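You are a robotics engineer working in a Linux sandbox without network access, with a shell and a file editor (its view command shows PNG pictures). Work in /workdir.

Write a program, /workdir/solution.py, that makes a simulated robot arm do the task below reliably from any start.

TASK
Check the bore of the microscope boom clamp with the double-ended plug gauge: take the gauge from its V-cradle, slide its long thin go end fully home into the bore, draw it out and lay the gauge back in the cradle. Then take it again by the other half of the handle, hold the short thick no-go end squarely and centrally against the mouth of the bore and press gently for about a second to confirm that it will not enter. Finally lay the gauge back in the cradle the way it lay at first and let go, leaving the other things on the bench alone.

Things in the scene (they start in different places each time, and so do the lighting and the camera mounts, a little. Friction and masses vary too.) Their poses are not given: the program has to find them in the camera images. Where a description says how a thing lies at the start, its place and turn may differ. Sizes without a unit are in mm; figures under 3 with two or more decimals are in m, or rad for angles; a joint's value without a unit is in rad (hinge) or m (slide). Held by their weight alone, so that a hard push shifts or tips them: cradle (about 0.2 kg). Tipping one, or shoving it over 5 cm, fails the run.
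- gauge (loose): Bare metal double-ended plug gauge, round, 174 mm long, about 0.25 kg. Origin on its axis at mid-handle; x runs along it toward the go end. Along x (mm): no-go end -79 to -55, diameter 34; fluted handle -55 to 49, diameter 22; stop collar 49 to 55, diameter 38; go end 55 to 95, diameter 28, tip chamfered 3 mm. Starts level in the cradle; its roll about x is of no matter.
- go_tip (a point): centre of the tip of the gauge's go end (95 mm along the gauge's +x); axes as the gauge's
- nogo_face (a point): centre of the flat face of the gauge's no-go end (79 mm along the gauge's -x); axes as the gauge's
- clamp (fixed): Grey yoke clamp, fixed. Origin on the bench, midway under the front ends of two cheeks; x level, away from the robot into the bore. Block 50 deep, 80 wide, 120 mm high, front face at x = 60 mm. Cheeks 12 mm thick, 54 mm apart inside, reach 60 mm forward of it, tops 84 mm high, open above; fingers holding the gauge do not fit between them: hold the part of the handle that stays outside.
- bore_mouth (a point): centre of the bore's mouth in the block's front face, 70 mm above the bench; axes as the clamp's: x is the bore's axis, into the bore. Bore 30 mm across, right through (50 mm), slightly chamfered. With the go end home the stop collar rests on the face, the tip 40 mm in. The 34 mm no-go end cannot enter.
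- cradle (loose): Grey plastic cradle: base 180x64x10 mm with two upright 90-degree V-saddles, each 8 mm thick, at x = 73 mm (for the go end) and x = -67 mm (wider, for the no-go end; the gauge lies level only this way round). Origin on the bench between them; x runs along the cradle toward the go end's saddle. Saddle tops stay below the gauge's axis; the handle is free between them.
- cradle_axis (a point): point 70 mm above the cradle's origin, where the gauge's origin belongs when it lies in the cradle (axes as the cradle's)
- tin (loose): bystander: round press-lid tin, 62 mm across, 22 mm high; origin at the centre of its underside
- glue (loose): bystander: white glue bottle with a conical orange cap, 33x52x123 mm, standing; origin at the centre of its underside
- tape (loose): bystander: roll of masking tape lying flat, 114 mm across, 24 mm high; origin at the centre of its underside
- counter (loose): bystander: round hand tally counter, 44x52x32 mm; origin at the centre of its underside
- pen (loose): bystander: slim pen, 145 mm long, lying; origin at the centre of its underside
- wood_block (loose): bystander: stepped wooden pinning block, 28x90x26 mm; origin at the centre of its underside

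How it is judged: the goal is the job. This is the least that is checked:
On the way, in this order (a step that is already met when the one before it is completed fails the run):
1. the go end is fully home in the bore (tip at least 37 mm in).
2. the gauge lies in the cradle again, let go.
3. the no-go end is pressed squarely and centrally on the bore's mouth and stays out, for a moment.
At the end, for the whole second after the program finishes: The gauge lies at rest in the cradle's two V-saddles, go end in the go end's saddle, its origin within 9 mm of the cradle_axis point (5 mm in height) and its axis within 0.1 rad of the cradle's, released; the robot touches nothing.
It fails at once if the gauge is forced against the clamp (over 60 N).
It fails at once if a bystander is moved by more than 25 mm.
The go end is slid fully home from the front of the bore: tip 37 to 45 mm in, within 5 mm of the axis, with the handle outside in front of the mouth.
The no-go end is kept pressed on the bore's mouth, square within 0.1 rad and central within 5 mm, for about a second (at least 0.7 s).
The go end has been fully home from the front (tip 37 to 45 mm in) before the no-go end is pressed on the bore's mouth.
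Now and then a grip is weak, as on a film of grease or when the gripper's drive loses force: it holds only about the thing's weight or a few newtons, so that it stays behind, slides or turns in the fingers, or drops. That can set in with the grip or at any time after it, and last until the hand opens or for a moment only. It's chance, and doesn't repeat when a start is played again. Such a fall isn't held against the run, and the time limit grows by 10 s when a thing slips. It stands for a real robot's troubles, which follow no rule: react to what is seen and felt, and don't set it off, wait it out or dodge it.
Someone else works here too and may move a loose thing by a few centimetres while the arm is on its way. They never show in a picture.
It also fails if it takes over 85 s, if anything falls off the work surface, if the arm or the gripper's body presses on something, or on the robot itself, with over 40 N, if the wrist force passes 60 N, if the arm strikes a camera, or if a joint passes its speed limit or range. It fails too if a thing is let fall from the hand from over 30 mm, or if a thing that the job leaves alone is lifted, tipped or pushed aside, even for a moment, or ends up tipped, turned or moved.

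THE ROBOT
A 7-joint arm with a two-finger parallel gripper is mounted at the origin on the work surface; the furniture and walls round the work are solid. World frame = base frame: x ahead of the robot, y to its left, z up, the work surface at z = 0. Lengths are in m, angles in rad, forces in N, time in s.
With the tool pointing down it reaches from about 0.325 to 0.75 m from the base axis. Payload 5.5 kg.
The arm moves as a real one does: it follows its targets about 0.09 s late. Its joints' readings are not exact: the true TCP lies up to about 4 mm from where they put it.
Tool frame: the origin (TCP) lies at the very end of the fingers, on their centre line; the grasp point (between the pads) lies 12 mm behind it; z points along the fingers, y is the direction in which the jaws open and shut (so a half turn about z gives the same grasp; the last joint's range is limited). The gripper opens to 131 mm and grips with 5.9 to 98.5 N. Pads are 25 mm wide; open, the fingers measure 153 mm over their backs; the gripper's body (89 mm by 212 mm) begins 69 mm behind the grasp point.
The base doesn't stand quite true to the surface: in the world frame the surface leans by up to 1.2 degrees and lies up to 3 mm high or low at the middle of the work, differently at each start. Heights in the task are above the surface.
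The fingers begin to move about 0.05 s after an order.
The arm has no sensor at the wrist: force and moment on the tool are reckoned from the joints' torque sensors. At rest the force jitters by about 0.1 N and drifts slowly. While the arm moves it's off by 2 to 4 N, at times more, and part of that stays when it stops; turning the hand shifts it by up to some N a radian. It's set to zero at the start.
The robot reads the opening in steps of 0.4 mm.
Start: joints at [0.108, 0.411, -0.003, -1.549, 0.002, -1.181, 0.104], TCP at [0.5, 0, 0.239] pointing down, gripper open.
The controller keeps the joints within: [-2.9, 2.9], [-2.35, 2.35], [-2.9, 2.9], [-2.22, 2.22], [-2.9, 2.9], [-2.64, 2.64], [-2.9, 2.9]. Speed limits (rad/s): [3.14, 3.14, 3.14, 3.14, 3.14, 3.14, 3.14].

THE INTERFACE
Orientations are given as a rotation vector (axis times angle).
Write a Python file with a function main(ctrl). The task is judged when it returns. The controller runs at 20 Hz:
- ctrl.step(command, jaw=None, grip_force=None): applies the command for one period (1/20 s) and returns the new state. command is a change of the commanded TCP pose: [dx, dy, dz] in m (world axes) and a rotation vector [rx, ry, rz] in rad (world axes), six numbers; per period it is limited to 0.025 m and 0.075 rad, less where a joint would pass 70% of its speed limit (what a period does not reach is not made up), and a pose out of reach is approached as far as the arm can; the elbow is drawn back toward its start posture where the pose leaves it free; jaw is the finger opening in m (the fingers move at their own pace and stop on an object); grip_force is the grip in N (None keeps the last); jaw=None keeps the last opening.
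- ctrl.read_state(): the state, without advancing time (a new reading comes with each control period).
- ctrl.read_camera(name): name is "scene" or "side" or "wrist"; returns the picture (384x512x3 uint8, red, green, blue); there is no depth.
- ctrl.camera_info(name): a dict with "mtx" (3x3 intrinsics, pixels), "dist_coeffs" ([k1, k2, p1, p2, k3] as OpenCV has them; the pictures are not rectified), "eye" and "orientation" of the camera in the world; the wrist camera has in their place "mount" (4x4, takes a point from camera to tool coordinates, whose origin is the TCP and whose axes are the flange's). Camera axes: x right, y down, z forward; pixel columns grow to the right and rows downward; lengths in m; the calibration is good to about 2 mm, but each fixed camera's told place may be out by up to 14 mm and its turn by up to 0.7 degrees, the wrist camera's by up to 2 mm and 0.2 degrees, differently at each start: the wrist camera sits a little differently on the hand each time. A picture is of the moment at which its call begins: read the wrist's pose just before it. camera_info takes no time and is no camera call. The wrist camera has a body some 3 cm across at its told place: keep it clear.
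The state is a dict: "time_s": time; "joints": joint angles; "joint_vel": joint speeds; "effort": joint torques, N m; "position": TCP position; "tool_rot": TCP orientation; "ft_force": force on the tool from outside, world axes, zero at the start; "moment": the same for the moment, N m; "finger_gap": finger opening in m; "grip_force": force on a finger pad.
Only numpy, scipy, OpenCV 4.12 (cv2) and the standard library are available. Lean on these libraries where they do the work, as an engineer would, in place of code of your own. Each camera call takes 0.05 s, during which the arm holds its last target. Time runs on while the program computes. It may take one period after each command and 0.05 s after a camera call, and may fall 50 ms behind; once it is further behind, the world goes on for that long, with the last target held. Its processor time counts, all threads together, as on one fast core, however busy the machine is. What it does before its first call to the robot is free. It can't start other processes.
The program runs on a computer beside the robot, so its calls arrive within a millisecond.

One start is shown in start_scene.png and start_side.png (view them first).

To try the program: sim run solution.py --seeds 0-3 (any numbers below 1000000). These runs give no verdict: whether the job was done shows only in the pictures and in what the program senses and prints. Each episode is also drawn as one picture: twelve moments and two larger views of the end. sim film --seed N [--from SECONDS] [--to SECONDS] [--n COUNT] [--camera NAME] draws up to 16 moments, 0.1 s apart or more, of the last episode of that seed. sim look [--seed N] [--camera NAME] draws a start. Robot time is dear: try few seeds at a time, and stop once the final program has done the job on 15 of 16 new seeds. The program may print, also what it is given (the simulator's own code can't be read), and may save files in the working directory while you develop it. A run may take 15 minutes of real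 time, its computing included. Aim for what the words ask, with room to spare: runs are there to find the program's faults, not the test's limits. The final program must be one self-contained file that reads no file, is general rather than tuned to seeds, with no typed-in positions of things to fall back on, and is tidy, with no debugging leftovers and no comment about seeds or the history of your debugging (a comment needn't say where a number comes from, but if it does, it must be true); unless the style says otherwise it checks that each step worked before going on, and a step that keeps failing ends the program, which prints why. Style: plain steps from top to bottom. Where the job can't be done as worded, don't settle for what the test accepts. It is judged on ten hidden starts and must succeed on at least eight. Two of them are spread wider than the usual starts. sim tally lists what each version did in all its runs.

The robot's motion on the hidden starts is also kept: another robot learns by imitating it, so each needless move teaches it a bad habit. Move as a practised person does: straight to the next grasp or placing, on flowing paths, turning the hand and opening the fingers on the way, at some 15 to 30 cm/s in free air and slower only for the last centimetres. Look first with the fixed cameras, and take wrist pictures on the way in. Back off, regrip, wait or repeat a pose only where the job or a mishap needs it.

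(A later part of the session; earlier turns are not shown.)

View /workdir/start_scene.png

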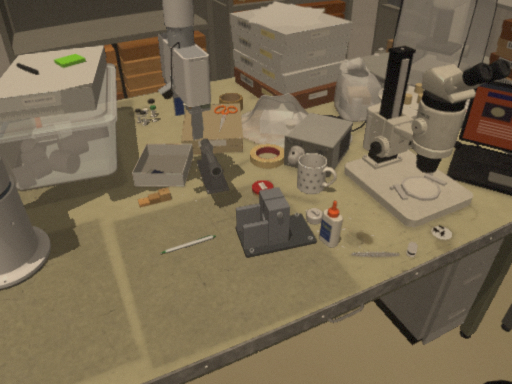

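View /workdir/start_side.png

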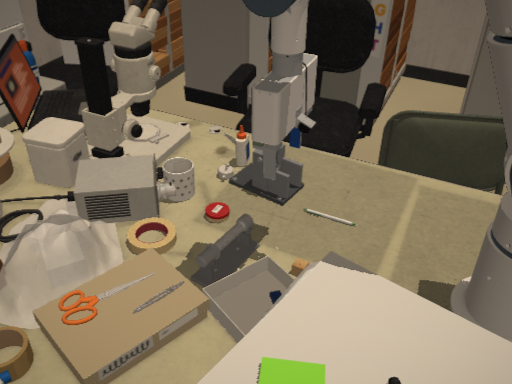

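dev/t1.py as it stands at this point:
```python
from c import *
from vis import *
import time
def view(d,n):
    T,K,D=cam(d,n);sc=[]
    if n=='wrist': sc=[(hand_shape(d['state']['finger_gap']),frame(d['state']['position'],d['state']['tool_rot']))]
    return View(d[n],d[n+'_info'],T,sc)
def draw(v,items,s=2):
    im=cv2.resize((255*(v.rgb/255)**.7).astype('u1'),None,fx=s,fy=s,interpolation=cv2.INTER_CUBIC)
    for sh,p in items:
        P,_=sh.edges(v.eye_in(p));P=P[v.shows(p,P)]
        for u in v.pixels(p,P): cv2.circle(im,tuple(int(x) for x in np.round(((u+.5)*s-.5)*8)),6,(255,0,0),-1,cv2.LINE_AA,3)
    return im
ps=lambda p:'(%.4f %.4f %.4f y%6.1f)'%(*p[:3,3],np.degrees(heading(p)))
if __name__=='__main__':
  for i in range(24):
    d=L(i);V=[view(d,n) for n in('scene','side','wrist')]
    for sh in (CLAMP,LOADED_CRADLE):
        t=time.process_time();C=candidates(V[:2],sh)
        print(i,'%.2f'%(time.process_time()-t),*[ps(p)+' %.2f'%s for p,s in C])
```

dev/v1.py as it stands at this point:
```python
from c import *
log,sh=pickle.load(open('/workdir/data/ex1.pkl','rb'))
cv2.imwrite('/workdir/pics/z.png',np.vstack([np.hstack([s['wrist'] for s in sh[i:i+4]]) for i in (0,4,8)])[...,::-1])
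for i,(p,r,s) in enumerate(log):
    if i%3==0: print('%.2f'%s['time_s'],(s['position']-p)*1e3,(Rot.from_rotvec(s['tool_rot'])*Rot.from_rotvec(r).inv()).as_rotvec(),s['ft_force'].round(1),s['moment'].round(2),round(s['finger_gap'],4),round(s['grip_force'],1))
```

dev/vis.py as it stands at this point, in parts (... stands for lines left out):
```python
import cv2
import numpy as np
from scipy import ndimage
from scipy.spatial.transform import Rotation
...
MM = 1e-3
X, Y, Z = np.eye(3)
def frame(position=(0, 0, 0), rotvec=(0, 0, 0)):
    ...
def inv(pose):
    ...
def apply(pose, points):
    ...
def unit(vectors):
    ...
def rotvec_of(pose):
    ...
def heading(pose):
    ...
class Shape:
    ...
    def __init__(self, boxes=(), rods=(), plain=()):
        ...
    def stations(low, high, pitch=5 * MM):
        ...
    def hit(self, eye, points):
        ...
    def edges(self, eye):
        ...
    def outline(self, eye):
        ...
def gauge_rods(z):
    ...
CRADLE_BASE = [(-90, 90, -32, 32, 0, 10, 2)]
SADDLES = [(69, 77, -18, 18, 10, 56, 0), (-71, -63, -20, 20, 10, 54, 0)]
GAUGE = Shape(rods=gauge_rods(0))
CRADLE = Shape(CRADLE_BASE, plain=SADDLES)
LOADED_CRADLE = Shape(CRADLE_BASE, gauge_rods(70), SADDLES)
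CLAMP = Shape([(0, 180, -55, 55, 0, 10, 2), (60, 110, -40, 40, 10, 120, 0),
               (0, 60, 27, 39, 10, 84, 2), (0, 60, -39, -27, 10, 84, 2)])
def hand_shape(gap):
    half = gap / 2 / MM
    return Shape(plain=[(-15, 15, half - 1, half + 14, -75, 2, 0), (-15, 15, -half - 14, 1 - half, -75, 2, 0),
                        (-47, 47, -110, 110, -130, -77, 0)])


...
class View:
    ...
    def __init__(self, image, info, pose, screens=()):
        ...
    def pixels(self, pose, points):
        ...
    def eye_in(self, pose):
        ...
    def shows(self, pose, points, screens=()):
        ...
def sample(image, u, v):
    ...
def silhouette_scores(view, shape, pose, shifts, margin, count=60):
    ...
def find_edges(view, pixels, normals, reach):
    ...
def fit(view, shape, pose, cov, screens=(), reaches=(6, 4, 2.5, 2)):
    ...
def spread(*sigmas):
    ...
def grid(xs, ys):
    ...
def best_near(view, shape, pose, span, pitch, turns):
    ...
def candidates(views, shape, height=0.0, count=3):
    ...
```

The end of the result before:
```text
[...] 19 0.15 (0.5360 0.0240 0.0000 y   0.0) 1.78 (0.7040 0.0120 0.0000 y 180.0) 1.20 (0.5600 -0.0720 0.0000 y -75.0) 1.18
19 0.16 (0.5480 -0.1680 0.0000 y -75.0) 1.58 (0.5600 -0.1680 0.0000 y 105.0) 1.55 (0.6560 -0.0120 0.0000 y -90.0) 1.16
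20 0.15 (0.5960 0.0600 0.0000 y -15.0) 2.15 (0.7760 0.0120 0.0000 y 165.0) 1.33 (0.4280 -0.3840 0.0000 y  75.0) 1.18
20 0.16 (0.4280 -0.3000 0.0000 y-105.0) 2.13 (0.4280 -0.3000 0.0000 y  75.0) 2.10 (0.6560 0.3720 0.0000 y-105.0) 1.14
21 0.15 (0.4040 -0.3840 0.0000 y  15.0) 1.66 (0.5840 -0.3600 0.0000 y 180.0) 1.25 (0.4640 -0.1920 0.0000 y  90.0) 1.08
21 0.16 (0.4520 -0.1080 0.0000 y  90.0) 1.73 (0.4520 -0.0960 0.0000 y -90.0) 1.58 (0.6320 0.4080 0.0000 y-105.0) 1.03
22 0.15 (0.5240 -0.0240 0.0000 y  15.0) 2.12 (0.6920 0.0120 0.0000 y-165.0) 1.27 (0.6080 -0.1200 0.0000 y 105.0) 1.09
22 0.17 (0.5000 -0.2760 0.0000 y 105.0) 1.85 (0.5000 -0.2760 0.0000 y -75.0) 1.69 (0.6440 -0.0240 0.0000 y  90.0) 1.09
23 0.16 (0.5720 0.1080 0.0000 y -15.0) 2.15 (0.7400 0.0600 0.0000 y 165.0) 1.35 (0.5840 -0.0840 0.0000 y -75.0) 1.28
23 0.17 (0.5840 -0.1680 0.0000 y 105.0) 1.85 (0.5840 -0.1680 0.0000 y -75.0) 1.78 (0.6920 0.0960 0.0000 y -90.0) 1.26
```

```bash
cd /workdir/dev; cat > t2.py <<'E'
from t1 import *
FLIP=frame(rotvec=np.pi*Z)
def settle(v,sh,p,screens=()):
    p,s=best_near(v,sh,p,.025,.005,np.radians([-10,-5,0,5,10]))
    p,c,su,n=fit(v,sh,p,spread(8,8,5,12,12,60),screens,(4,3,2))
    p,c,su,n=fit(v,sh,p,spread(8,8,5,12,12,60),screens,(2.5,2))
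    return p,su,n,silhouette_scores(v,sh,p,np.zeros((1,3)),.002,200)[0]
if __name__=='__main__':
  ims=[];R={}
  for i in range(24):
    d=L(i);V=[view(d,n) for n in('scene','side','wrist')];it=[]
    for sh in (CLAMP,LOADED_CRADLE):
        C=candidates(V[:2],sh,count=1)[0][0];t=time.process_time()
        rr=[]
        for p in ([C] if sh is CLAMP else [C,C@FLIP]):
            r=[settle(v,sh,p) for v in V];rr.append(r)
            print(i,'%.2f'%(time.process_time()-t),*[ps(p)+' %.2f %3d %.2f'%(a,b,c) for p,a,b,c in r],' %.2f %.2f'%(np.average([x[1] for x in r],weights=[x[2] for x in r]),sum(x[3] for x in r)))
        r=max(rr,key=lambda r:heading(r[0][0]));it.append((sh,r[2][0]));R[i,sh is CLAMP]=[x[0] for x in r]
    ims.append(draw(V[2],it,1)[:290])
  pickle.dump(R,open('../data/R.pkl','wb'))
  cv2.imwrite('../pics/z.png',np.vstack([np.hstack(ims[i:i+4]) for i in range(0,24,4)])[...,::-1])
E
OMP_NUM_THREADS=1 python3 t2.py
```

View /workdir/pics/z.png

```text
0 0.04 (0.5038 -0.0320 0.0145 y -10.5) 0.69 405 0.76 (0.4986 -0.0259 -0.0111 y -10.4) 0.71 404 0.91 (0.5005 -0.0368 0.0048 y -10.3) 0.86 212 0.99  0.73 2.66
0 0.04 (0.5749 -0.3040 0.0053 y  94.5) 0.76 329 0.84 (0.5625 -0.2780 -0.0016 y  95.0) 0.60 394 0.54 (0.5729 -0.3061 0.0075 y  95.1) 0.71 280 0.73  0.68 2.10
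0 0.08 (0.5757 -0.2913 0.0021 y -85.2) 0.55 380 0.59 (0.5617 -0.2779 -0.0003 y -84.6) 0.55 324 0.43 (0.5728 -0.3047 0.0103 y -84.9) 0.76 199 0.60  0.60 1.62
1 0.04 (0.5810 0.1052 -0.0003 y  -1.4) 0.79 402 0.85 (0.5738 0.0966 -0.0051 y  -1.8) 0.80 406 0.97 (0.5722 0.0996 0.0002 y  -1.5) 0.79 238 0.85  0.79 2.67
1 0.04 (0.6007 -0.1982 -0.0032 y  80.4) 0.64 324 0.83 (0.5894 -0.1985 0.0019 y  80.7) 0.63 388 0.70 (0.5947 -0.2055 -0.0013 y  80.7) 0.64 393 0.80  0.64 2.33
1 0.08 (0.5978 -0.2023 0.0039 y -99.1) 0.58 390 0.72 (0.5896 -0.1980 0.0015 y -99.7) 0.59 328 0.46 (0.5960 -0.2016 -0.0082 y -99.5) 0.55 358 0.76  0.57 1.94
2 0.04 (0.4868 -0.0121 0.0005 y  10.4) 0.65 401 0.86 (0.5059 -0.0109 -0.0051 y  10.1) 0.79 406 0.87 (0.4878 -0.0304 0.0005 y  10.0) 0.82 208 0.94  0.74 2.68
2 0.04 (0.5172 -0.2133 0.0047 y-105.5) 0.60 419 0.77 (0.5387 -0.1833 -0.0013 y-103.9) 0.58 344 0.51 (0.5234 -0.2185 0.0038 y-106.7) 0.59 327 0.65  0.59 1.92
2 0.08 (0.5169 -0.2130 0.0017 y  73.3) 0.70 347 0.69 (0.5395 -0.1984 -0.0052 y  74.2) 0.66 396 0.77 (0.5225 -0.2217 0.0015 y  73.7) 0.69 371 0.93  0.68 2.39
3 0.04 (0.4993 -0.0053 -0.0064 y  12.7) 0.64 401 0.79 (0.5051 -0.0036 0.0050 y  11.9) 0.70 405 0.91 (0.5014 -0.0071 -0.0026 y  12.0) 0.90 210 0.94  0.72 2.64
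3 0.04 (0.4366 -0.1947 -0.0080 y  94.8) 0.59 325 0.92 (0.4403 -0.1941 0.0024 y  93.6) 0.66 403 0.91 (0.4402 -0.1907 0.0010 y  94.2) 0.86 106 0.77  0.66 2.60
3 0.07 (0.4337 -0.1948 0.0018 y -85.8) 0.49 389 0.76 (0.4407 -0.1970 -0.0022 y -86.6) 0.61 333 0.71 (0.4390 -0.1820 -0.0010 y -85.6) 0.57 119 0.64  0.55 2.12
4 0.04 (0.5187 0.0259 0.0081 y  -4.1) 0.77 403 0.72 (0.5309 0.0246 -0.0071 y  -4.2) 0.84 405 0.81 (0.5290 0.0205 0.0028 y  -4.4) 0.82 229 0.98  0.81 2.51
4 0.04 (0.4710 -0.1732 0.0048 y  94.8) 0.67 330 0.94 (0.4796 -0.1720 -0.0027 y  94.6) 0.65 402 0.90 (0.4809 -0.1818 0.0035 y  94.2) 0.63 348 0.98  0.65 2.81
4 0.07 (0.4698 -0.1659 0.0052 y -84.4) 0.53 388 0.70 (0.4779 -0.1688 0.0012 y -85.2) 0.62 335 0.71 (0.4792 -0.1823 -0.0059 y -85.7) 0.52 329 0.70  0.56 2.11
5 0.03 (0.5336 0.0104 -0.0037 y   4.8) 0.76 402 0.85 (0.5352 0.0090 -0.0006 y   5.0) 0.79 405 0.93 (0.5332 0.0033 0.0008 y   4.4) 0.91 210 0.93  0.80 2.72
5 0.04 (0.4716 -0.2767 -0.0049 y  86.2) 0.64 343 0.80 (0.4739 -0.2682 -0.0040 y  85.7) 0.71 393 0.77 (0.4739 -0.2770 -0.0006 y  85.5) 0.70 341 0.86  0.68 2.43
5 0.07 (0.4707 -0.2785 -0.0017 y -93.7) 0.66 401 0.73 (0.4719 -0.2670 -0.0008 y -95.3) 0.58 325 0.59 (0.4742 -0.2769 0.0011 y -94.5) 0.67 271 0.75  0.64 2.08
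6 0.03 (0.4577 -0.3148 0.0145 y  -8.4) 0.82 407 0.84 (0.4587 -0.3164 0.0040 y  -8.5) 0.70 404 0.43 (0.4554 -0.3244 0.0044 y  -8.9) 0.80 213 0.55  0.77 1.83
6 0.04 (0.5531 -0.1152 0.0043 y  81.7) 0.73 341 0.70 (0.5544 -0.1245 0.0040 y  82.0) 0.70 387 0.77 (0.5518 -0.1315 0.0031 y  81.6) 0.61 331 0.94  0.68 2.40
6 0.08 (0.5540 -0.1139 0.0038 y -96.7) 0.51 394 0.61 (0.5579 -0.1291 -0.0027 y -97.6) 0.67 328 0.53 (0.5519 -0.1316 0.0002 y -98.3) 0.56 328 0.72  0.58 1.86
7 0.03 (0.5494 0.0449 0.0005 y   1.3) 0.76 402 0.70 (0.5551 0.0464 0.0027 y   2.2) 0.81 405 0.97 (0.5477 0.0332 0.0032 y   1.8) 0.92 189 0.79  0.81 2.46
7 0.04 (0.4830 -0.1789 -0.0071 y 108.2) 0.81 353 0.72 (0.4891 -0.1725 0.0041 y 109.9) 0.67 421 0.75 (0.4829 -0.1879 0.0020 y 109.6) 0.57 283 0.79  0.69 2.25
7 0.08 (0.4784 -0.1777 -0.0016 y -71.6) 0.64 397 0.62 (0.4894 -0.1730 0.0010 y -69.8) 0.72 350 0.69 (0.4797 -0.1883 -0.0078 y -69.8) 0.60 298 0.73  0.65 2.04
8 0.04 (0.5520 -0.0397 -0.0034 y  -2.9) 0.75 403 0.73 (0.5345 -0.0512 0.0063 y  -2.7) 0.73 404 0.71 (0.5370 -0.0386 0.0025 y  -2.7) 0.89 194 0.99  0.77 2.42
8 0.04 (0.4679 -0.2520 -0.0030 y  95.9) 0.61 331 0.84 (0.4489 -0.2678 0.0032 y  95.5) 0.55 410 0.72 (0.4545 -0.2500 0.0064 y  95.9) 0.74 182 0.80  0.61 2.37
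8 0.08 (0.4664 -0.2497 -0.0011 y -82.7) 0.48 385 0.60 (0.4490 -0.2686 0.0021 y -84.3) 0.65 348 0.69 (0.4529 -0.2483 0.0016 y -84.6) 0.63 182 0.76  0.58 2.05
9 0.04 (0.5109 0.0237 0.0050 y   7.4) 0.79 402 0.92 (0.5138 0.0327 -0.0121 y   7.7) 0.79 405 0.78 (0.5141 0.0049 0.0026 y   7.6) 0.79 232 0.99  0.79 2.69
9 0.04 (0.5071 -0.2773 0.0055 y  74.4) 0.70 353 0.78 (0.5164 -0.2510 -0.0071 y  76.4) 0.76 397 0.64 (0.5167 -0.2900 -0.0016 y  74.9) 0.48 304 0.65  0.66 2.08
9 0.08 (0.5072 -0.2774 0.0053 y-104.8) 0.56 412 0.70 (0.5137 -0.2470 -0.0025 y-104.4) 0.70 341 0.49 (0.5171 -0.2872 0.0024 y-105.0) 0.61 222 0.55  0.62 1.75
10 0.04 (0.5524 -0.0069 0.0091 y  14.0) 0.69 402 0.70 (0.5403 0.0004 0.0013 y  15.0) 0.75 406 0.55 (0.5392 -0.0247 0.0031 y  15.0) 0.85 216 0.88  0.75 2.14
10 0.04 (0.6025 -0.1788 0.0013 y -74.2) 0.62 401 0.56 (0.5883 -0.1682 0.0003 y -73.8) 0.51 350 0.48 (0.5867 -0.1959 -0.0037 y -73.6) 0.58 356 0.74  0.57 1.78
10 0.08 (0.5994 -0.1825 0.0064 y 105.8) 0.84 357 0.66 (0.5892 -0.1704 -0.0022 y 106.4) 0.50 415 0.53 (0.5895 -0.1930 0.0045 y 106.1) 0.53 389 0.95  0.62 2.14
11 0.04 (0.4334 -0.1061 -0.0058 y   8.9) 0.63 402 0.87 (0.4665 -0.0930 0.0038 y   9.9) 0.82 405 0.76 (0.4444 -0.1016 -0.0034 y   9.8) 0.90 238 0.99  0.77 2.62
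11 0.04 (0.5568 -0.3353 -0.0079 y  92.3) 0.70 338 0.87 (0.5924 -0.3365 -0.0000 y  92.7) 0.72 392 0.45 (0.5644 -0.3272 0.0065 y  91.7) 0.70 257 0.74  0.71 2.06
11 0.08 (0.5544 -0.3307 -0.0037 y -88.3) 0.46 383 0.70 (0.5923 -0.3326 -0.0018 y -84.8) 0.58 323 0.34 (0.5644 -0.3281 0.0059 y -88.4) 0.75 177 0.60  0.56 1.63
12 0.04 (0.5813 -0.2268 -0.0064 y  -1.5) 0.81 404 0.80 (0.5862 -0.2211 0.0026 y  -1.0) 0.63 402 0.75 (0.5752 -0.2310 0.0023 y  -1.8) 0.73 337 0.76  0.72 2.31
12 0.04 (0.5667 0.0805 -0.0055 y  77.8) 0.79 346 0.58 (0.5722 0.0966 -0.0024 y  78.3) 0.74 384 0.75 (0.5661 0.0858 0.0001 y  77.5) 0.71 362 0.98  0.75 2.31
12 0.08 (0.5647 0.0760 0.0011 y-102.6) 0.65 412 0.57 (0.5753 0.1010 -0.0062 y-100.6) 0.59 339 0.54 (0.5669 0.0886 0.0058 y-102.8) 0.56 350 0.83  0.60 1.94
13 0.04 (0.5783 0.0290 0.0036 y -14.3) 0.86 405 0.90 (0.5756 0.0264 -0.0001 y -14.0) 0.74 406 0.93 (0.5788 0.0228 0.0062 y -14.2) 0.87 165 0.73  0.82 2.56
13 0.04 (0.5823 -0.2683 -0.0064 y  75.4) 0.67 340 0.75 (0.5761 -0.2712 0.0022 y  75.5) 0.52 402 0.45 (0.5839 -0.2823 -0.0042 y  75.3) 0.64 325 0.74  0.61 1.94
13 0.08 (0.5817 -0.2654 -0.0007 y-104.2) 0.60 402 0.65 (0.5775 -0.2744 -0.0006 y-104.3) 0.60 344 0.42 (0.5840 -0.2835 -0.0069 y-104.4) 0.66 245 0.69  0.61 1.76
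14 0.03 (0.5289 0.0523 0.0040 y   0.4) 0.71 401 0.59 (0.5472 0.0344 -0.0062 y   0.7) 0.70 404 0.95 (0.5313 0.0311 -0.0005 y   0.2) 0.81 205 0.96  0.72 2.49
14 0.04 (0.5830 -0.3250 0.0020 y  82.8) 0.65 329 0.92 (0.6102 -0.3319 0.0021 y 100.0) 0.42 398 0.29 (0.5827 -0.3442 0.0009 y  81.8) 0.74 224 0.58  0.58 1.79
14 0.08 (0.5848 -0.3186 -0.0004 y -98.2) 0.54 385 0.73 (0.6098 -0.3320 0.0004 y -78.8) 0.36 330 0.34 (0.5831 -0.3389 0.0092 y -98.2) 0.70 148 0.51  0.50 1.58
15 0.04 (0.5205 -0.0226 -0.0031 y  12.9) 0.81 401 0.76 (0.5086 -0.0128 -0.0033 y  13.1) 0.87 407 0.91 (0.5142 -0.0244 0.0006 y  13.4) 0.90 212 0.91  0.85 2.58
15 0.04 (0.5026 -0.2082 -0.0043 y -73.4) 0.54 395 0.57 (0.4922 -0.1828 0.0028 y -72.0) 0.65 314 0.77 (0.4994 -0.2070 -0.0086 y -71.4) 0.49 332 0.68  0.56 2.02
15 0.08 (0.5061 -0.2158 -0.0059 y 106.8) 0.84 353 0.79 (0.4962 -0.1933 -0.0012 y 107.8) 0.83 418 0.93 (0.5031 -0.2155 -0.0061 y 107.7) 0.68 354 0.95  0.78 2.67
16 0.04 (0.5164 0.0194 0.0036 y -14.5) 0.79 406 0.90 (0.5234 0.0059 0.0053 y -13.7) 0.81 406 0.94 (0.5087 0.0111 0.0039 y -14.2) 0.89 213 0.96  0.82 2.81
16 0.04 (0.5117 -0.3139 -0.0028 y  95.8) 0.80 336 0.74 (0.5160 -0.3301 0.0061 y  96.0) 0.59 401 0.58 (0.5029 -0.3197 0.0052 y  95.4) 0.52 262 0.52  0.64 1.84
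16 0.07 (0.5099 -0.3098 -0.0005 y -83.9) 0.55 383 0.64 (0.5159 -0.3301 0.0054 y -83.6) 0.67 331 0.47 (0.5021 -0.3237 -0.0001 y -83.4) 0.56 185 0.49  0.60 1.60
17 0.04 (0.4576 0.0188 0.0040 y -15.5) 0.81 353 0.87 (0.4526 -0.0002 0.0064 y -15.5) 0.74 406 0.94 (0.4562 0.0053 0.0044 y -16.2) 0.93 208 0.99  0.81 2.79
17 0.04 (0.4400 -0.3324 0.0062 y-102.0) 0.53 412 0.83 (0.4373 -0.3462 0.0007 y-102.9) 0.68 324 0.60 (0.4400 -0.3403 -0.0012 y-103.0) 0.75 114 0.63  0.62 2.06
17 0.08 (0.4416 -0.3294 0.0004 y  78.2) 0.61 356 0.93 (0.4360 -0.3456 0.0031 y  77.6) 0.74 394 0.70 (0.4404 -0.3392 0.0005 y  77.4) 0.70 149 0.73  0.68 2.36
18 0.04 (0.5383 -0.0671 0.0018 y  -7.6) 0.73 404 0.78 (0.5309 -0.0518 -0.0054 y  -6.8) 0.61 404 0.87 (0.5261 -0.0681 0.0028 y  -7.0) 0.93 256 1.00  0.73 2.65
18 0.04 (0.5081 -0.3152 -0.0026 y  78.7) 0.62 348 0.89 (0.5005 -0.2929 -0.0033 y  78.8) 0.68 395 0.58 (0.4999 -0.3113 0.0107 y  78.6) 0.56 264 0.67  0.63 2.14
18 0.08 (0.5069 -0.3148 0.0056 y-101.6) 0.59 402 0.73 (0.5013 -0.2921 -0.0039 y-101.4) 0.62 326 0.52 (0.5002 -0.3099 0.0121 y-101.6) 0.72 184 0.55  0.63 1.81
19 0.04 (0.5174 0.0105 -0.0029 y   4.4) 0.72 401 0.72 (0.5483 0.0102 0.0000 y   5.0) 0.76 405 0.82 (0.5311 0.0010 0.0014 y   3.9) 0.86 228 0.91  0.77 2.45
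19 0.04 (0.5390 -0.1654 -0.0074 y -73.1) 0.54 396 0.54 (0.5682 -0.1682 -0.0000 y -72.9) 0.70 345 0.82 (0.5527 -0.1805 -0.0019 y -73.5) 0.46 353 0.76  0.57 2.12
19 0.08 (0.5421 -0.1756 -0.0073 y 106.4) 0.67 353 0.50 (0.5667 -0.1645 0.0055 y 106.9) 0.69 415 0.85 (0.5537 -0.1811 0.0067 y 106.1) 0.58 378 0.94  0.65 2.29
20 0.04 (0.5922 0.0503 0.0029 y -11.8) 0.76 404 0.86 (0.6018 0.0521 -0.0009 y -11.0) 0.73 406 0.96 (0.5838 0.0527 0.0017 y -11.8) 0.86 196 0.74  0.77 2.56
20 0.04 (0.4216 -0.2969 0.0053 y-107.6) 0.54 379 0.90 (0.4338 -0.3001 -0.0021 y-104.3) 0.53 325 0.53 (0.4182 -0.2949 0.0001 y-107.3) 0.97  75 0.70  0.58 2.13
20 0.08 (0.4227 -0.2917 -0.0036 y  72.4) 0.68 319 0.89 (0.4361 -0.3055 -0.0029 y  73.7) 0.70 391 0.86 (0.4195 -0.2905 -0.0003 y  72.7) 0.71  93 0.66  0.69 2.41
21 0.04 (0.4084 -0.3823 0.0175 y   6.7) 0.79 415 0.96 (0.3901 -0.3807 0.0001 y   7.0) 0.85 405 0.69 (0.4067 -0.3963 0.0017 y   7.8) 0.70 118 0.38  0.81 2.03
21 0.04 (0.4539 -0.1009 0.0055 y  83.3) 0.60 354 0.70 (0.4369 -0.1086 -0.0002 y  84.0) 0.74 394 0.86 (0.4542 -0.1202 0.0097 y  83.7) 0.66 195 0.83  0.67 2.38
21 0.08 (0.4540 -0.1005 0.0042 y -96.1) 0.57 416 0.65 (0.4382 -0.1120 -0.0049 y -95.3) 0.62 327 0.62 (0.4532 -0.1204 0.0059 y -96.6) 0.62 171 0.61  0.60 1.88
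22 0.04 (0.5180 -0.0196 -0.0067 y   9.8) 0.67 402 0.67 (0.5219 -0.0182 -0.0015 y  10.1) 0.74 404 0.71 (0.5264 -0.0259 -0.0008 y  10.4) 0.85 229 0.91  0.74 2.30
22 0.04 (0.4990 -0.2865 -0.0058 y 106.0) 0.80 338 0.79 (0.5010 -0.2753 0.0028 y 106.8) 0.68 384 0.76 (0.5082 -0.2941 -0.0041 y 107.3) 0.68 300 0.80  0.72 2.35
22 0.08 (0.4959 -0.2762 -0.0059 y -74.0) 0.60 383 0.60 (0.5020 -0.2791 -0.0018 y -73.3) 0.77 310 0.65 (0.5088 -0.2883 0.0001 y -74.6) 0.53 226 0.64  0.64 1.89
23 0.04 (0.5689 0.0998 0.0066 y -12.6) 0.84 404 0.78 (0.5715 0.0970 -0.0038 y -11.8) 0.72 406 1.00 (0.5689 0.0926 0.0006 y -13.1) 0.79 226 0.76  0.78 2.54
23 0.04 (0.5834 -0.1661 -0.0028 y 108.9) 0.81 358 0.84 (0.5860 -0.1813 -0.0033 y 109.2) 0.72 417 0.73 (0.5789 -0.1779 0.0098 y 109.0) 0.56 383 0.97  0.69 2.53
23 0.08 (0.5782 -0.1619 0.0016 y -71.1) 0.60 401 0.64 (0.5807 -0.1693 0.0002 y -69.1) 0.62 346 0.62 (0.5782 -0.1794 -0.0040 y -71.4) 0.53 360 0.81  0.58 2.07
```

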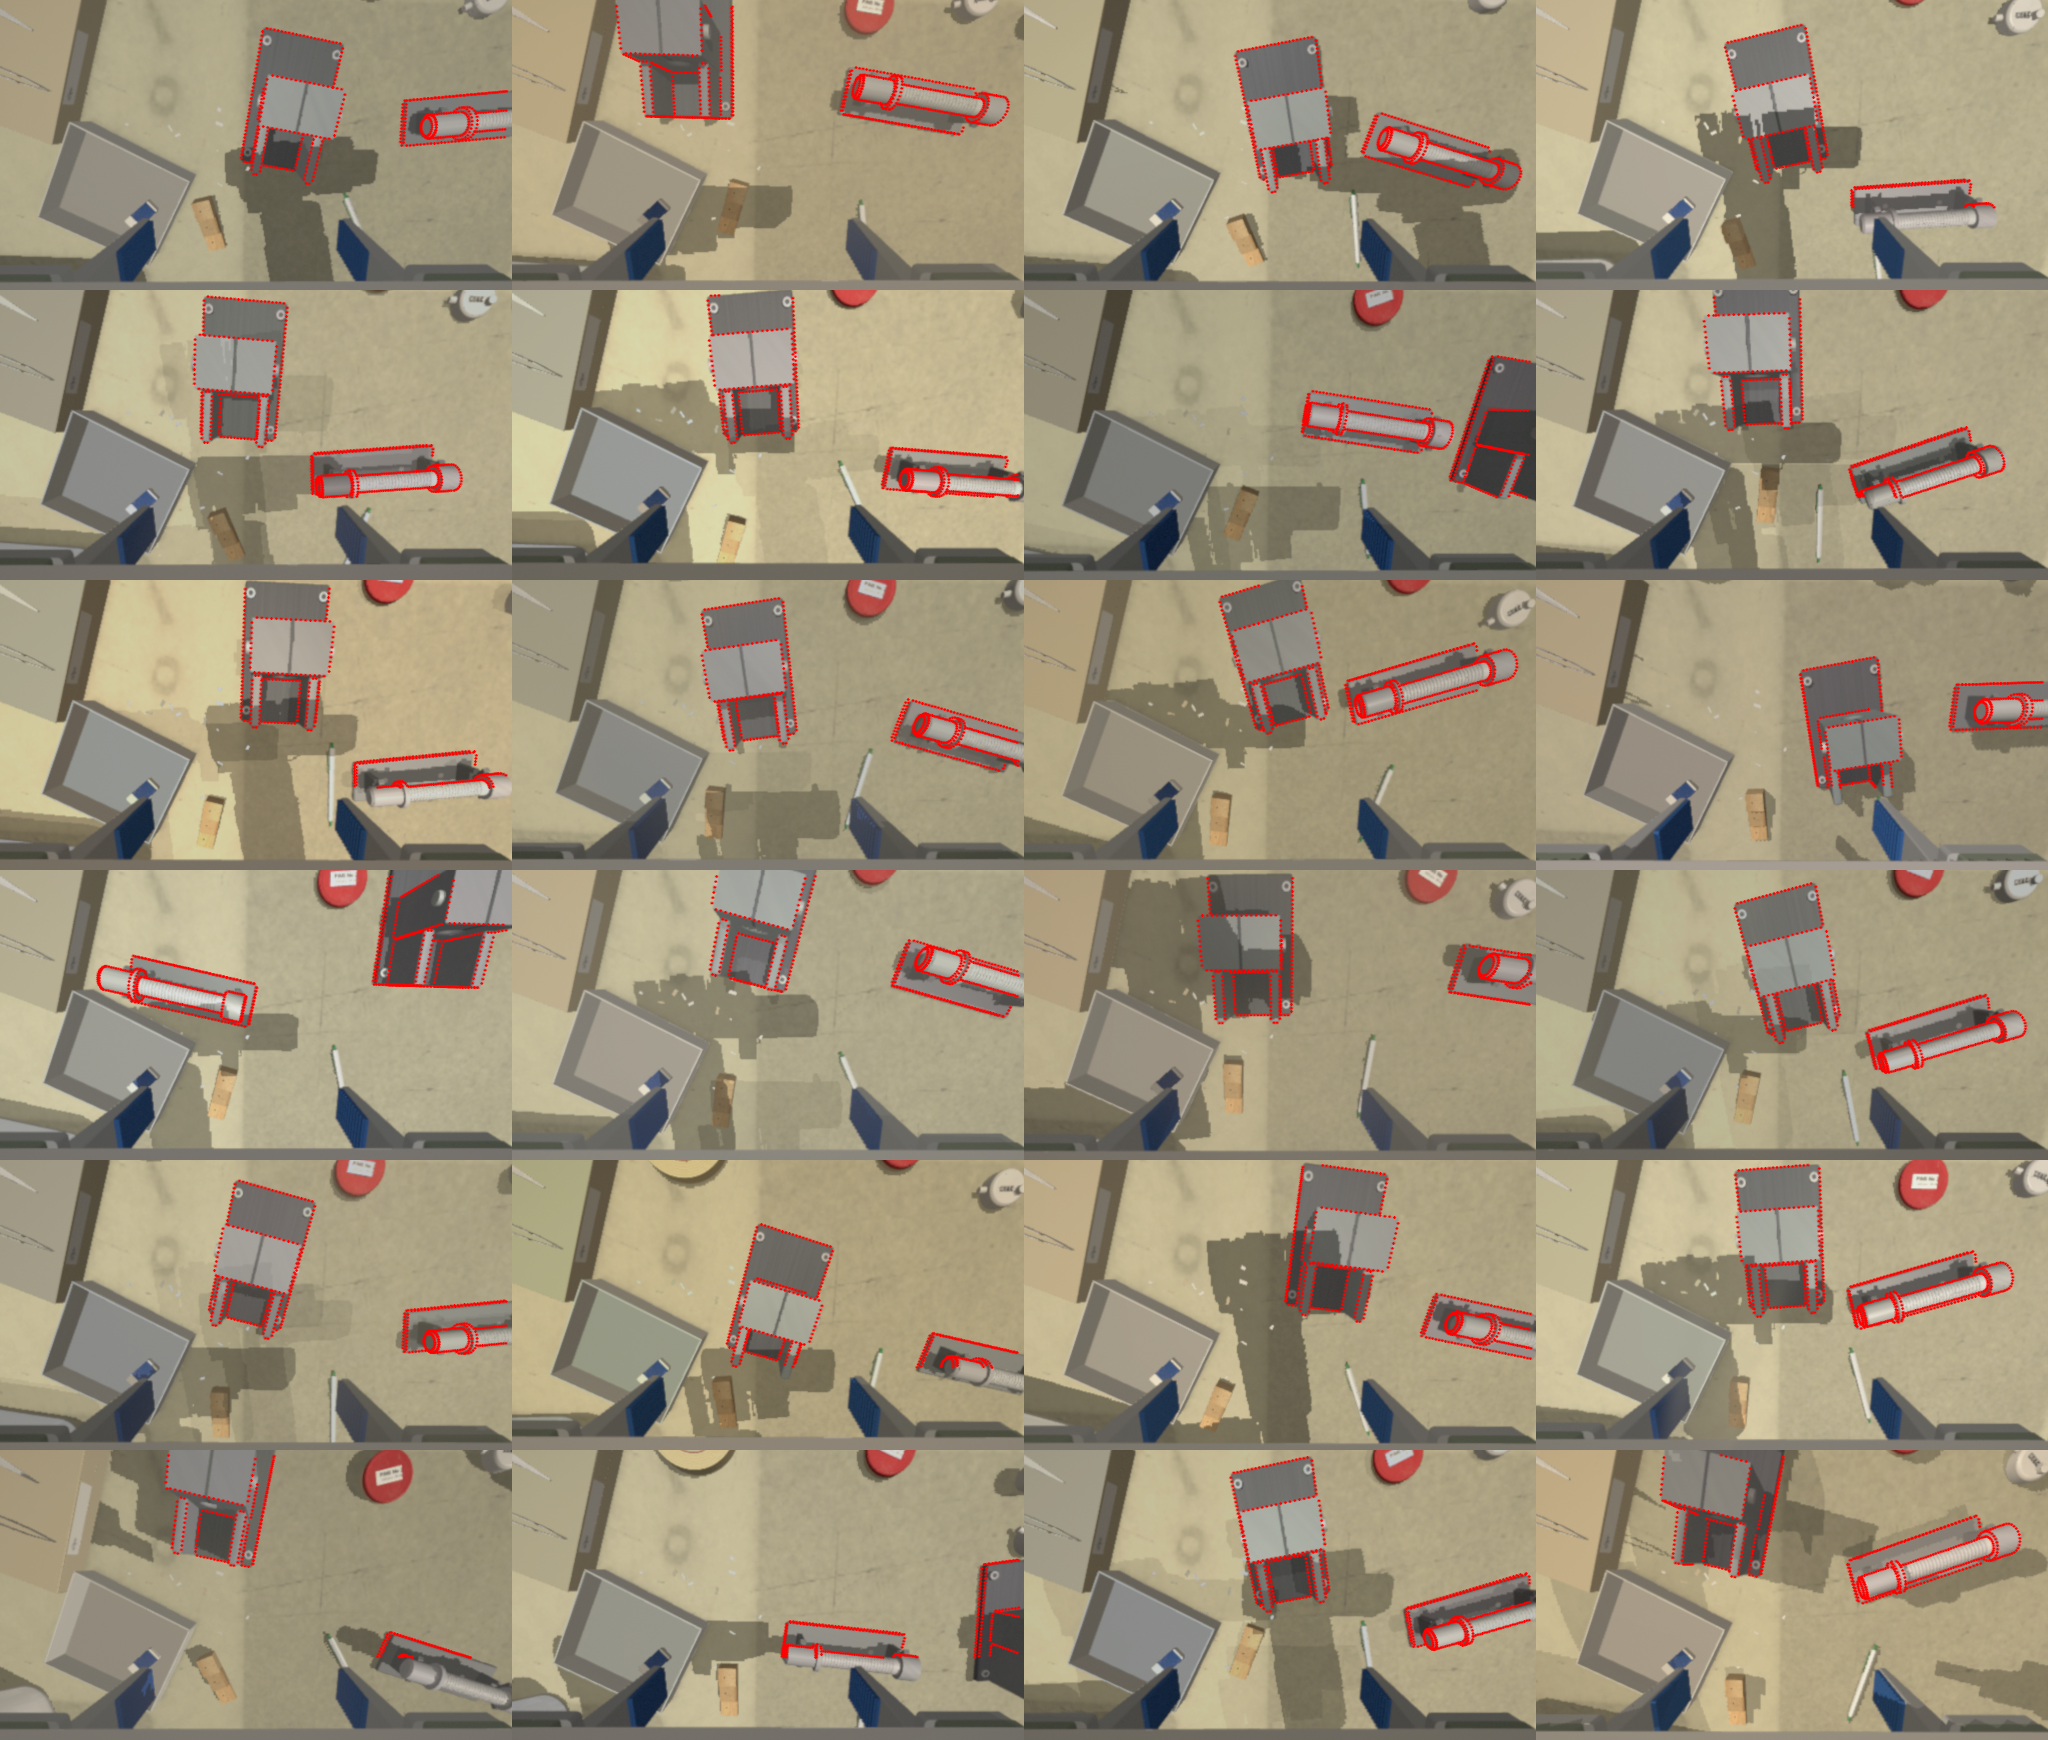

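```bash
cd /workdir/dev; sed -i 's/(-47, 47, -110, 110, -130, -77, 0)/(-27, 27, -110, 110, -130, -81, 0)/' vis.py; cat > t3.py <<'E'
from t1 import *
R=pickle.load(open('../data/R.pkl','rb'))
log,sh=pickle.load(open('/workdir/data/ex1.pkl','rb'))
sh=[dict(L(5),tag='start')]+sh
ims=[]
pp=lambda p:'%s %s'%((p[:3,3]*1e3).round(1),(Rotation.from_matrix(p[:3,:3]).as_euler('xyz')*1e3).round(0))
def run(v,S,p,cov,sc=()):
    t=time.process_time()
    p1,c,su,n=fit(v,S,p,cov,sc);t=time.process_time()-t
    print('   ',pp(p1),'%.2f %d'%(su,n),(np.sqrt(np.diag(c))*1e3).round(1),'%.3f'%t);return p1
def dbg(v,crop,s=4):
    im=cv2.resize((255*(v.rgb/255)**.7).astype('u1'),None,fx=s,fy=s,interpolation=cv2.INTER_CUBIC)
    px,nr,off,pl,_=fit.dbg
    for u,n,o in zip(px,nr,off):
        f=lambda u:tuple(int(x) for x in np.round(((u+.5)*s-.5)*8))
        cv2.line(im,f(u),f(u+n*o*3),(0,255,0),1,cv2.LINE_AA,3);cv2.circle(im,f(u),10,(255,0,0),-1,cv2.LINE_AA,3)
    x,y=crop;ims.append(im[y*s:(y+200)*s,x*s:(x+170)*s])
for k in (0,1,2,3,4,10,11,12):
    d=sh[k];v=view(d,'wrist');T=frame(d['state']['position'],d['state']['tool_rot']);print('clamp',d['tag'])
    run(v,CLAMP,R[5,True][2],spread(8,8,8,20,20,40),[(GAUGE,T@frame([0,0,-.007]))] if k>8 else [])
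    if k in(1,2,3): dbg(v,(155,0))
for k in (0,1,5,6,7,8):
    d=sh[k];v=view(d,'wrist');print('cradle',d['tag'])
    p=run(v,LOADED_CRADLE,R[5,False][2],spread(8,8,8,20,20,40))
    run(v,CRADLE,p,spread(8,8,8,20,20,40),[(GAUGE,p@frame([0,0,.07]))])
    g=run(v,GAUGE,p@frame([0,0,.07]),spread(8,8,8,1,20,40))
    if k in(5,7): dbg(v,(155,80))
T=frame(d['state']['position'],d['state']['tool_rot']);h=inv(T)@g;print(pp(h))
for k in (9,10,11,12):
    d=sh[k];v=View(d['wrist'],d['wrist_info'],d['wrist_info']['mount'],[(hand_shape(.022),np.eye(4))])
    run(v,GAUGE,h,spread(8,8,8,1,40,40))
dbg(v,(155,80))
cv2.imwrite('../pics/z.png',np.vstack([np.hstack(ims[:3]),np.hstack(ims[3:])])[...,::-1])
E
OMP_NUM_THREADS=1 python3 t3.py
```

View /workdir/pics/z.png

```text
clamp start
    [533.2   3.4   0.8] [10.  4. 77.] 0.91 209 [0.3 0.4 1.  3.8 3.6 3.8] 0.004
clamp clamp hi
    [533.5   4.1   1.7] [ 7.  3. 78.] 0.79 168 [0.3 0.3 1.2 4.5 4.1 5.6] 0.004
clamp clamp lo
    [534.    5.3   4. ] [38.  5. 81.] 0.73 121 [0.2 0.3 0.6 3.9 5.5 5. ] 0.003
clamp clamp top
    [533.8   4.2  -0.3] [13.  7. 80.] 0.96 185 [0.3 0.3 0.7 3.8 3.7 3.9] 0.004
clamp mv
    [532.9   5.2  -1.7] [ 8.  8. 79.] 0.78 181 [0.4 0.4 1.  4.  5.6 3.9] 0.004
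clamp mv
    [531.9   5.4   3.4] [ 20. -16.  79.] 0.80 120 [ 0.3  0.7  4.2  7.2 13.9  5.2] 0.003
clamp over
    [533.6   4.4   2.6] [ 4. -4. 79.] 0.80 161 [0.2 0.3 1.2 4.8 4.1 4.5] 0.004
clamp front
    [533.7   5.4   3.2] [35. -6. 81.] 0.81 127 [0.2 0.3 0.6 3.9 6.3 3.9] 0.003
cradle start
    [ 473.6 -277.2   -1.8] [   6.  -20. 1488.] 0.69 354 [1.2 0.4 1.8 6.7 5.  3.4] 0.005
    [ 474.3 -275.3    1.3] [  18.  -31. 1485.] 0.98 122 [ 1.9  0.5  2.9 17.3 13.1  4.8] 0.003
    [ 470.7 -282.5   61.8] [   6.  -16. 1483.] 0.68 229 [ 1.9  0.7  2.5  1.  12.2  5.7] 0.003
cradle clamp hi
    [ 474.6 -274.6    1.6] [  11.  -13. 1492.] 0.66 282 [1.1 0.2 2.  6.6 7.  4. ] 0.005
    [ 474.8 -273.6    3.7] [  13.  -11. 1491.] 0.99 110 [ 1.4  0.3  2.  16.5 17.5  4.2] 0.002
    [ 474.  -281.9   63.1] [  10.   -9. 1508.] 0.75 172 [ 1.7  0.8  2.1  1.  14.4  9.3] 0.003
cradle g hi
    [ 470.5 -276.2    0.9] [  13.  -12. 1492.] 0.72 293 [0.5 0.2 1.2 5.6 6.3 3.4] 0.005
    [ 470.5 -276.4    2.9] [  13.  -12. 1490.] 0.97 77 [ 0.7  0.2  2.1 20.  18.1  4. ] 0.003
    [ 470.6 -276.9   69.4] [  13.  -15. 1485.] 0.65 210 [ 0.3  0.3  1.3  1.  15.1  4.7] 0.003
cradle g mid
    [ 470.9 -275.9    0.5] [   8.  -14. 1491.] 0.80 223 [0.4 0.2 1.2 4.6 5.6 3.2] 0.004
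    [ 471.  -275.9    1. ] [   8.  -14. 1490.] 1.00 68 [ 0.5  0.2  1.5 20.  17.   3.6] 0.002
    [ 470.7 -276.6   66.3] [   8.  -12. 1484.] 0.65 149 [ 0.2  0.3  2.4  1.  16.8  5.8] 0.003
cradle g lo
    [ 471.2 -275.6   -1.3] [  10.  -15. 1491.] 0.86 190 [0.5 0.2 0.9 3.7 7.  3.2] 0.004
    [ 471.4 -273.5   -1. ] [  10.  -15. 1491.] 1.00 59 [ 0.5  0.2  1.2 20.  16.6  3.9] 0.002
    [ 471.2 -276.4   65.5] [  10.  -10. 1489.] 0.61 132 [ 0.2  0.3  1.7  1.  15.6  5.3] 0.003
cradle grip
    [ 473.2 -275.7   -2.1] [  12.  -17. 1470.] 0.81 166 [0.5 0.3 1.  3.9 7.  4. ] 0.004
    [ 473.2 -275.6   -1.9] [  12.  -18. 1468.] 0.98 42 [ 0.5  0.3  1.6 20.  18.5  6.2] 0.002
    [ 473.8 -276.8   66.1] [  12.  -13. 1471.] 0.70 114 [ 0.2  0.6  1.7  1.  15.8  9.5] 0.002
[-0.9  0.7 -2.4] [-3128.    -0.    -2.]
    [-1.3  0.9 -3.4] [-3128.     4.    -8.] 0.73 114 [ 0.3  0.5  2.   1.  24.2  7.8] 0.003
    [-1.1  0.5 -0.6] [-3128.   -18.     1.] 0.89 114 [ 0.2  0.4  1.6  1.  19.5  5.5] 0.003
    [-1.2  0.5 -0.4] [-3128.   -23.    -3.] 0.88 114 [ 0.3  0.4  1.8  1.  21.8  6.9] 0.003
    [-1.2  0.9 -0.7] [-3128.   -21.    -6.] 0.80 114 [ 0.2  0.6  1.7  1.  20.4  8.9] 0.003
```

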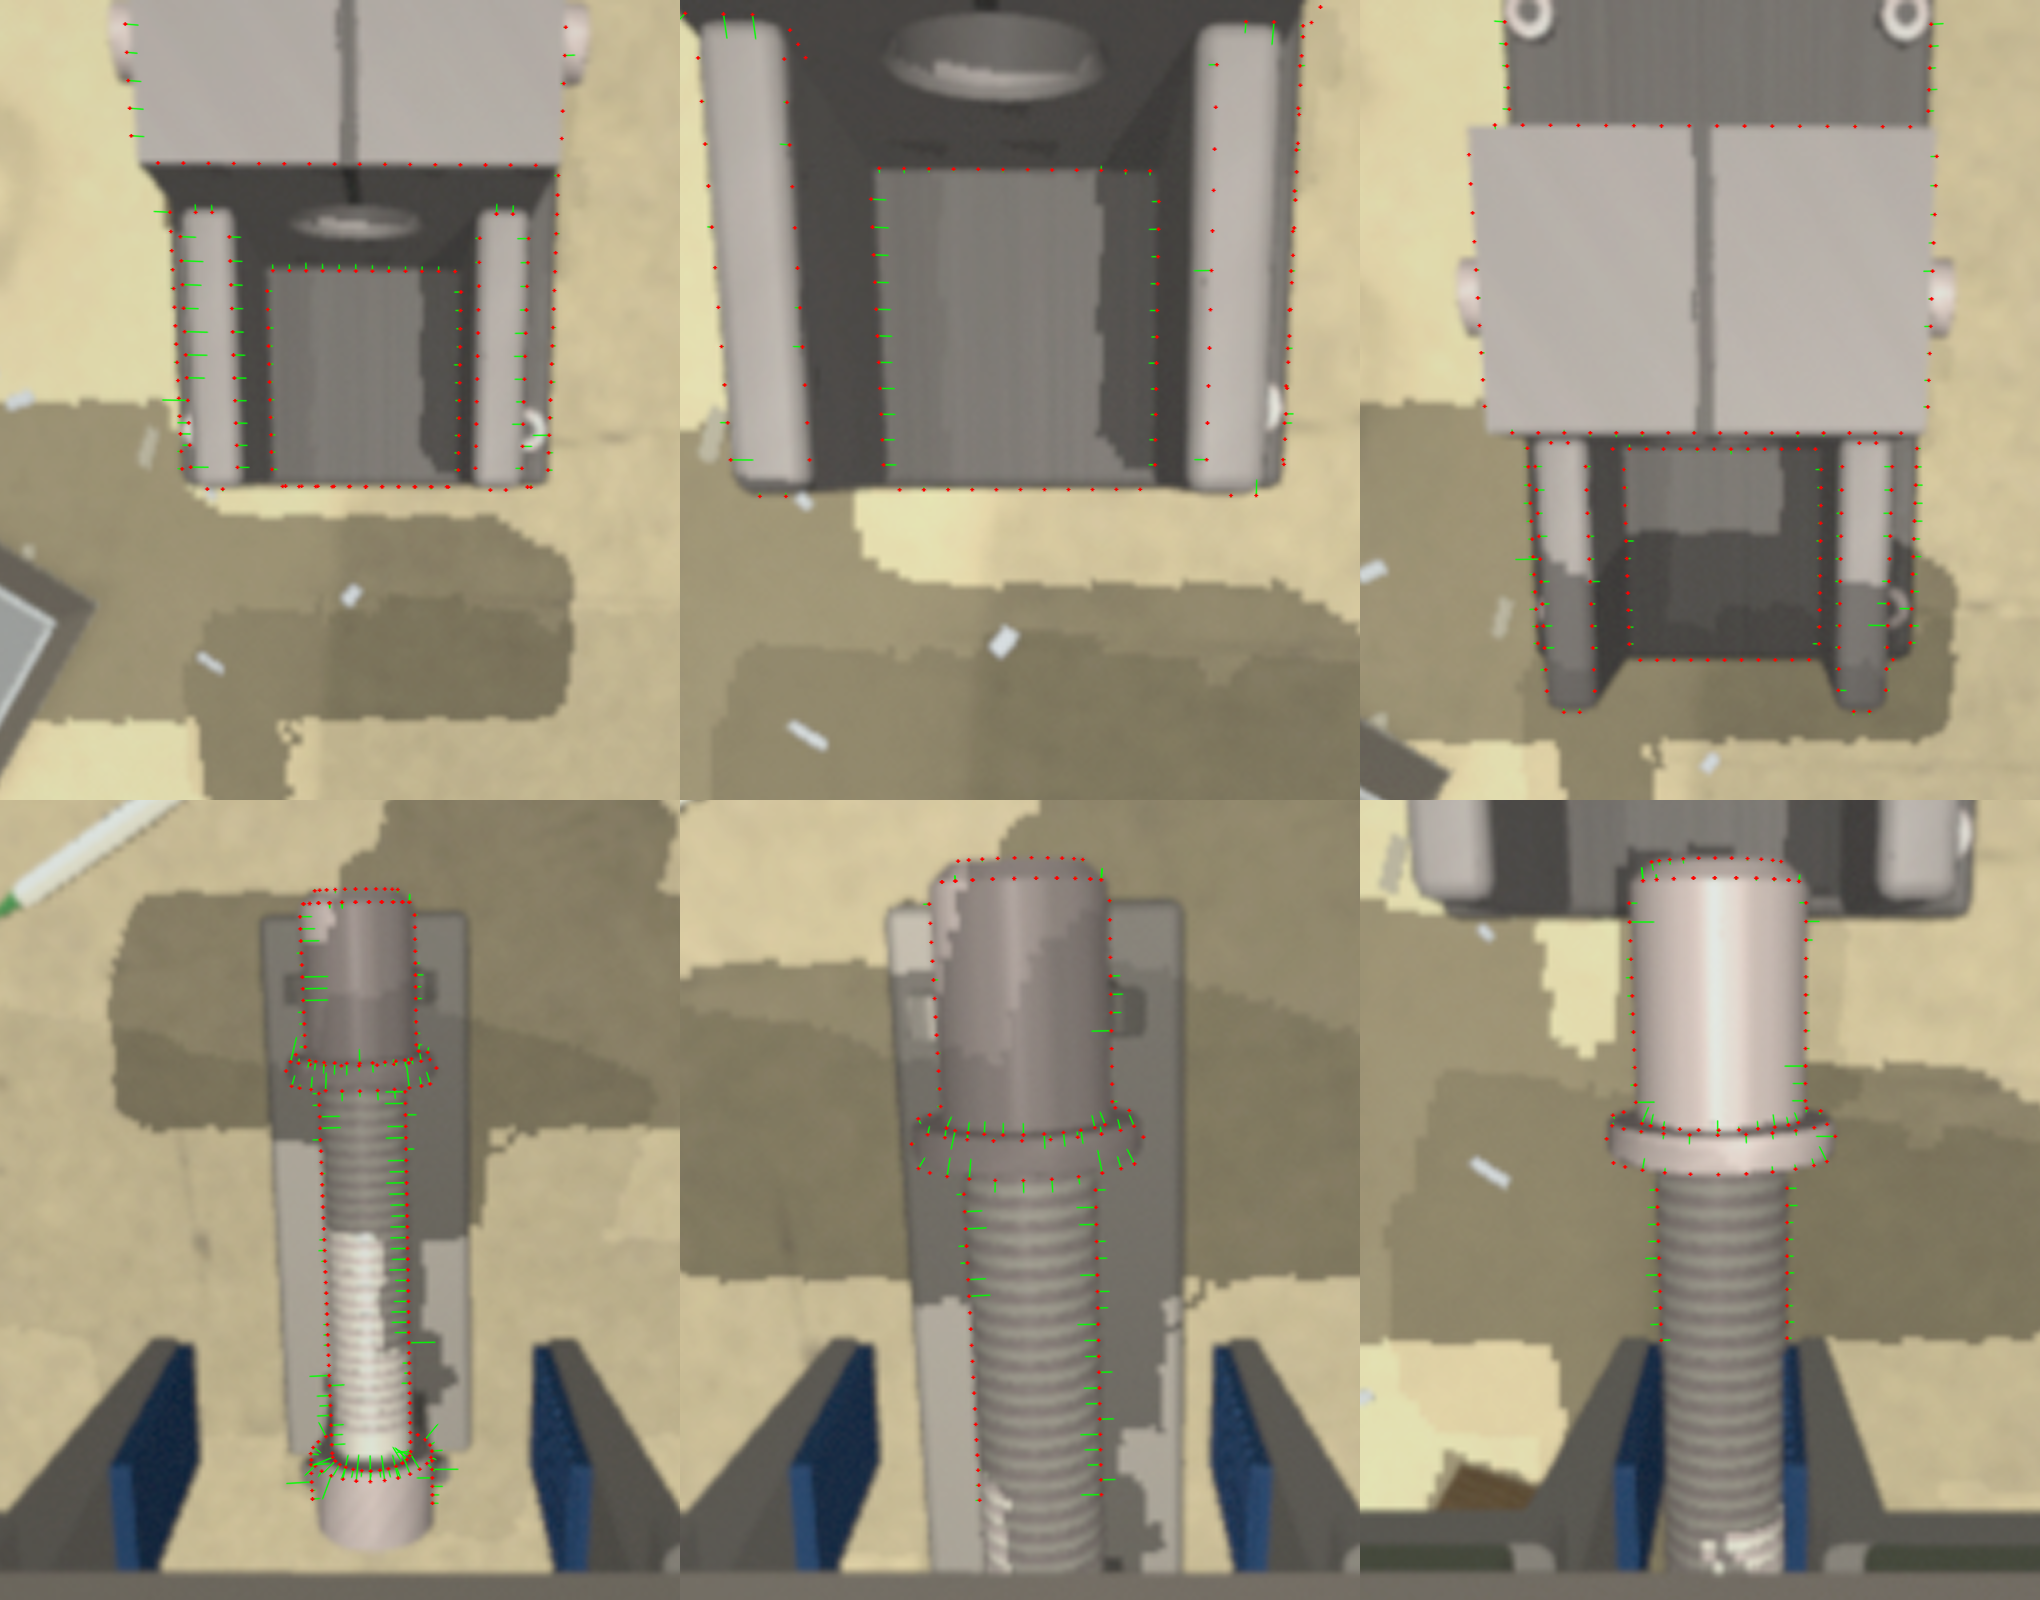

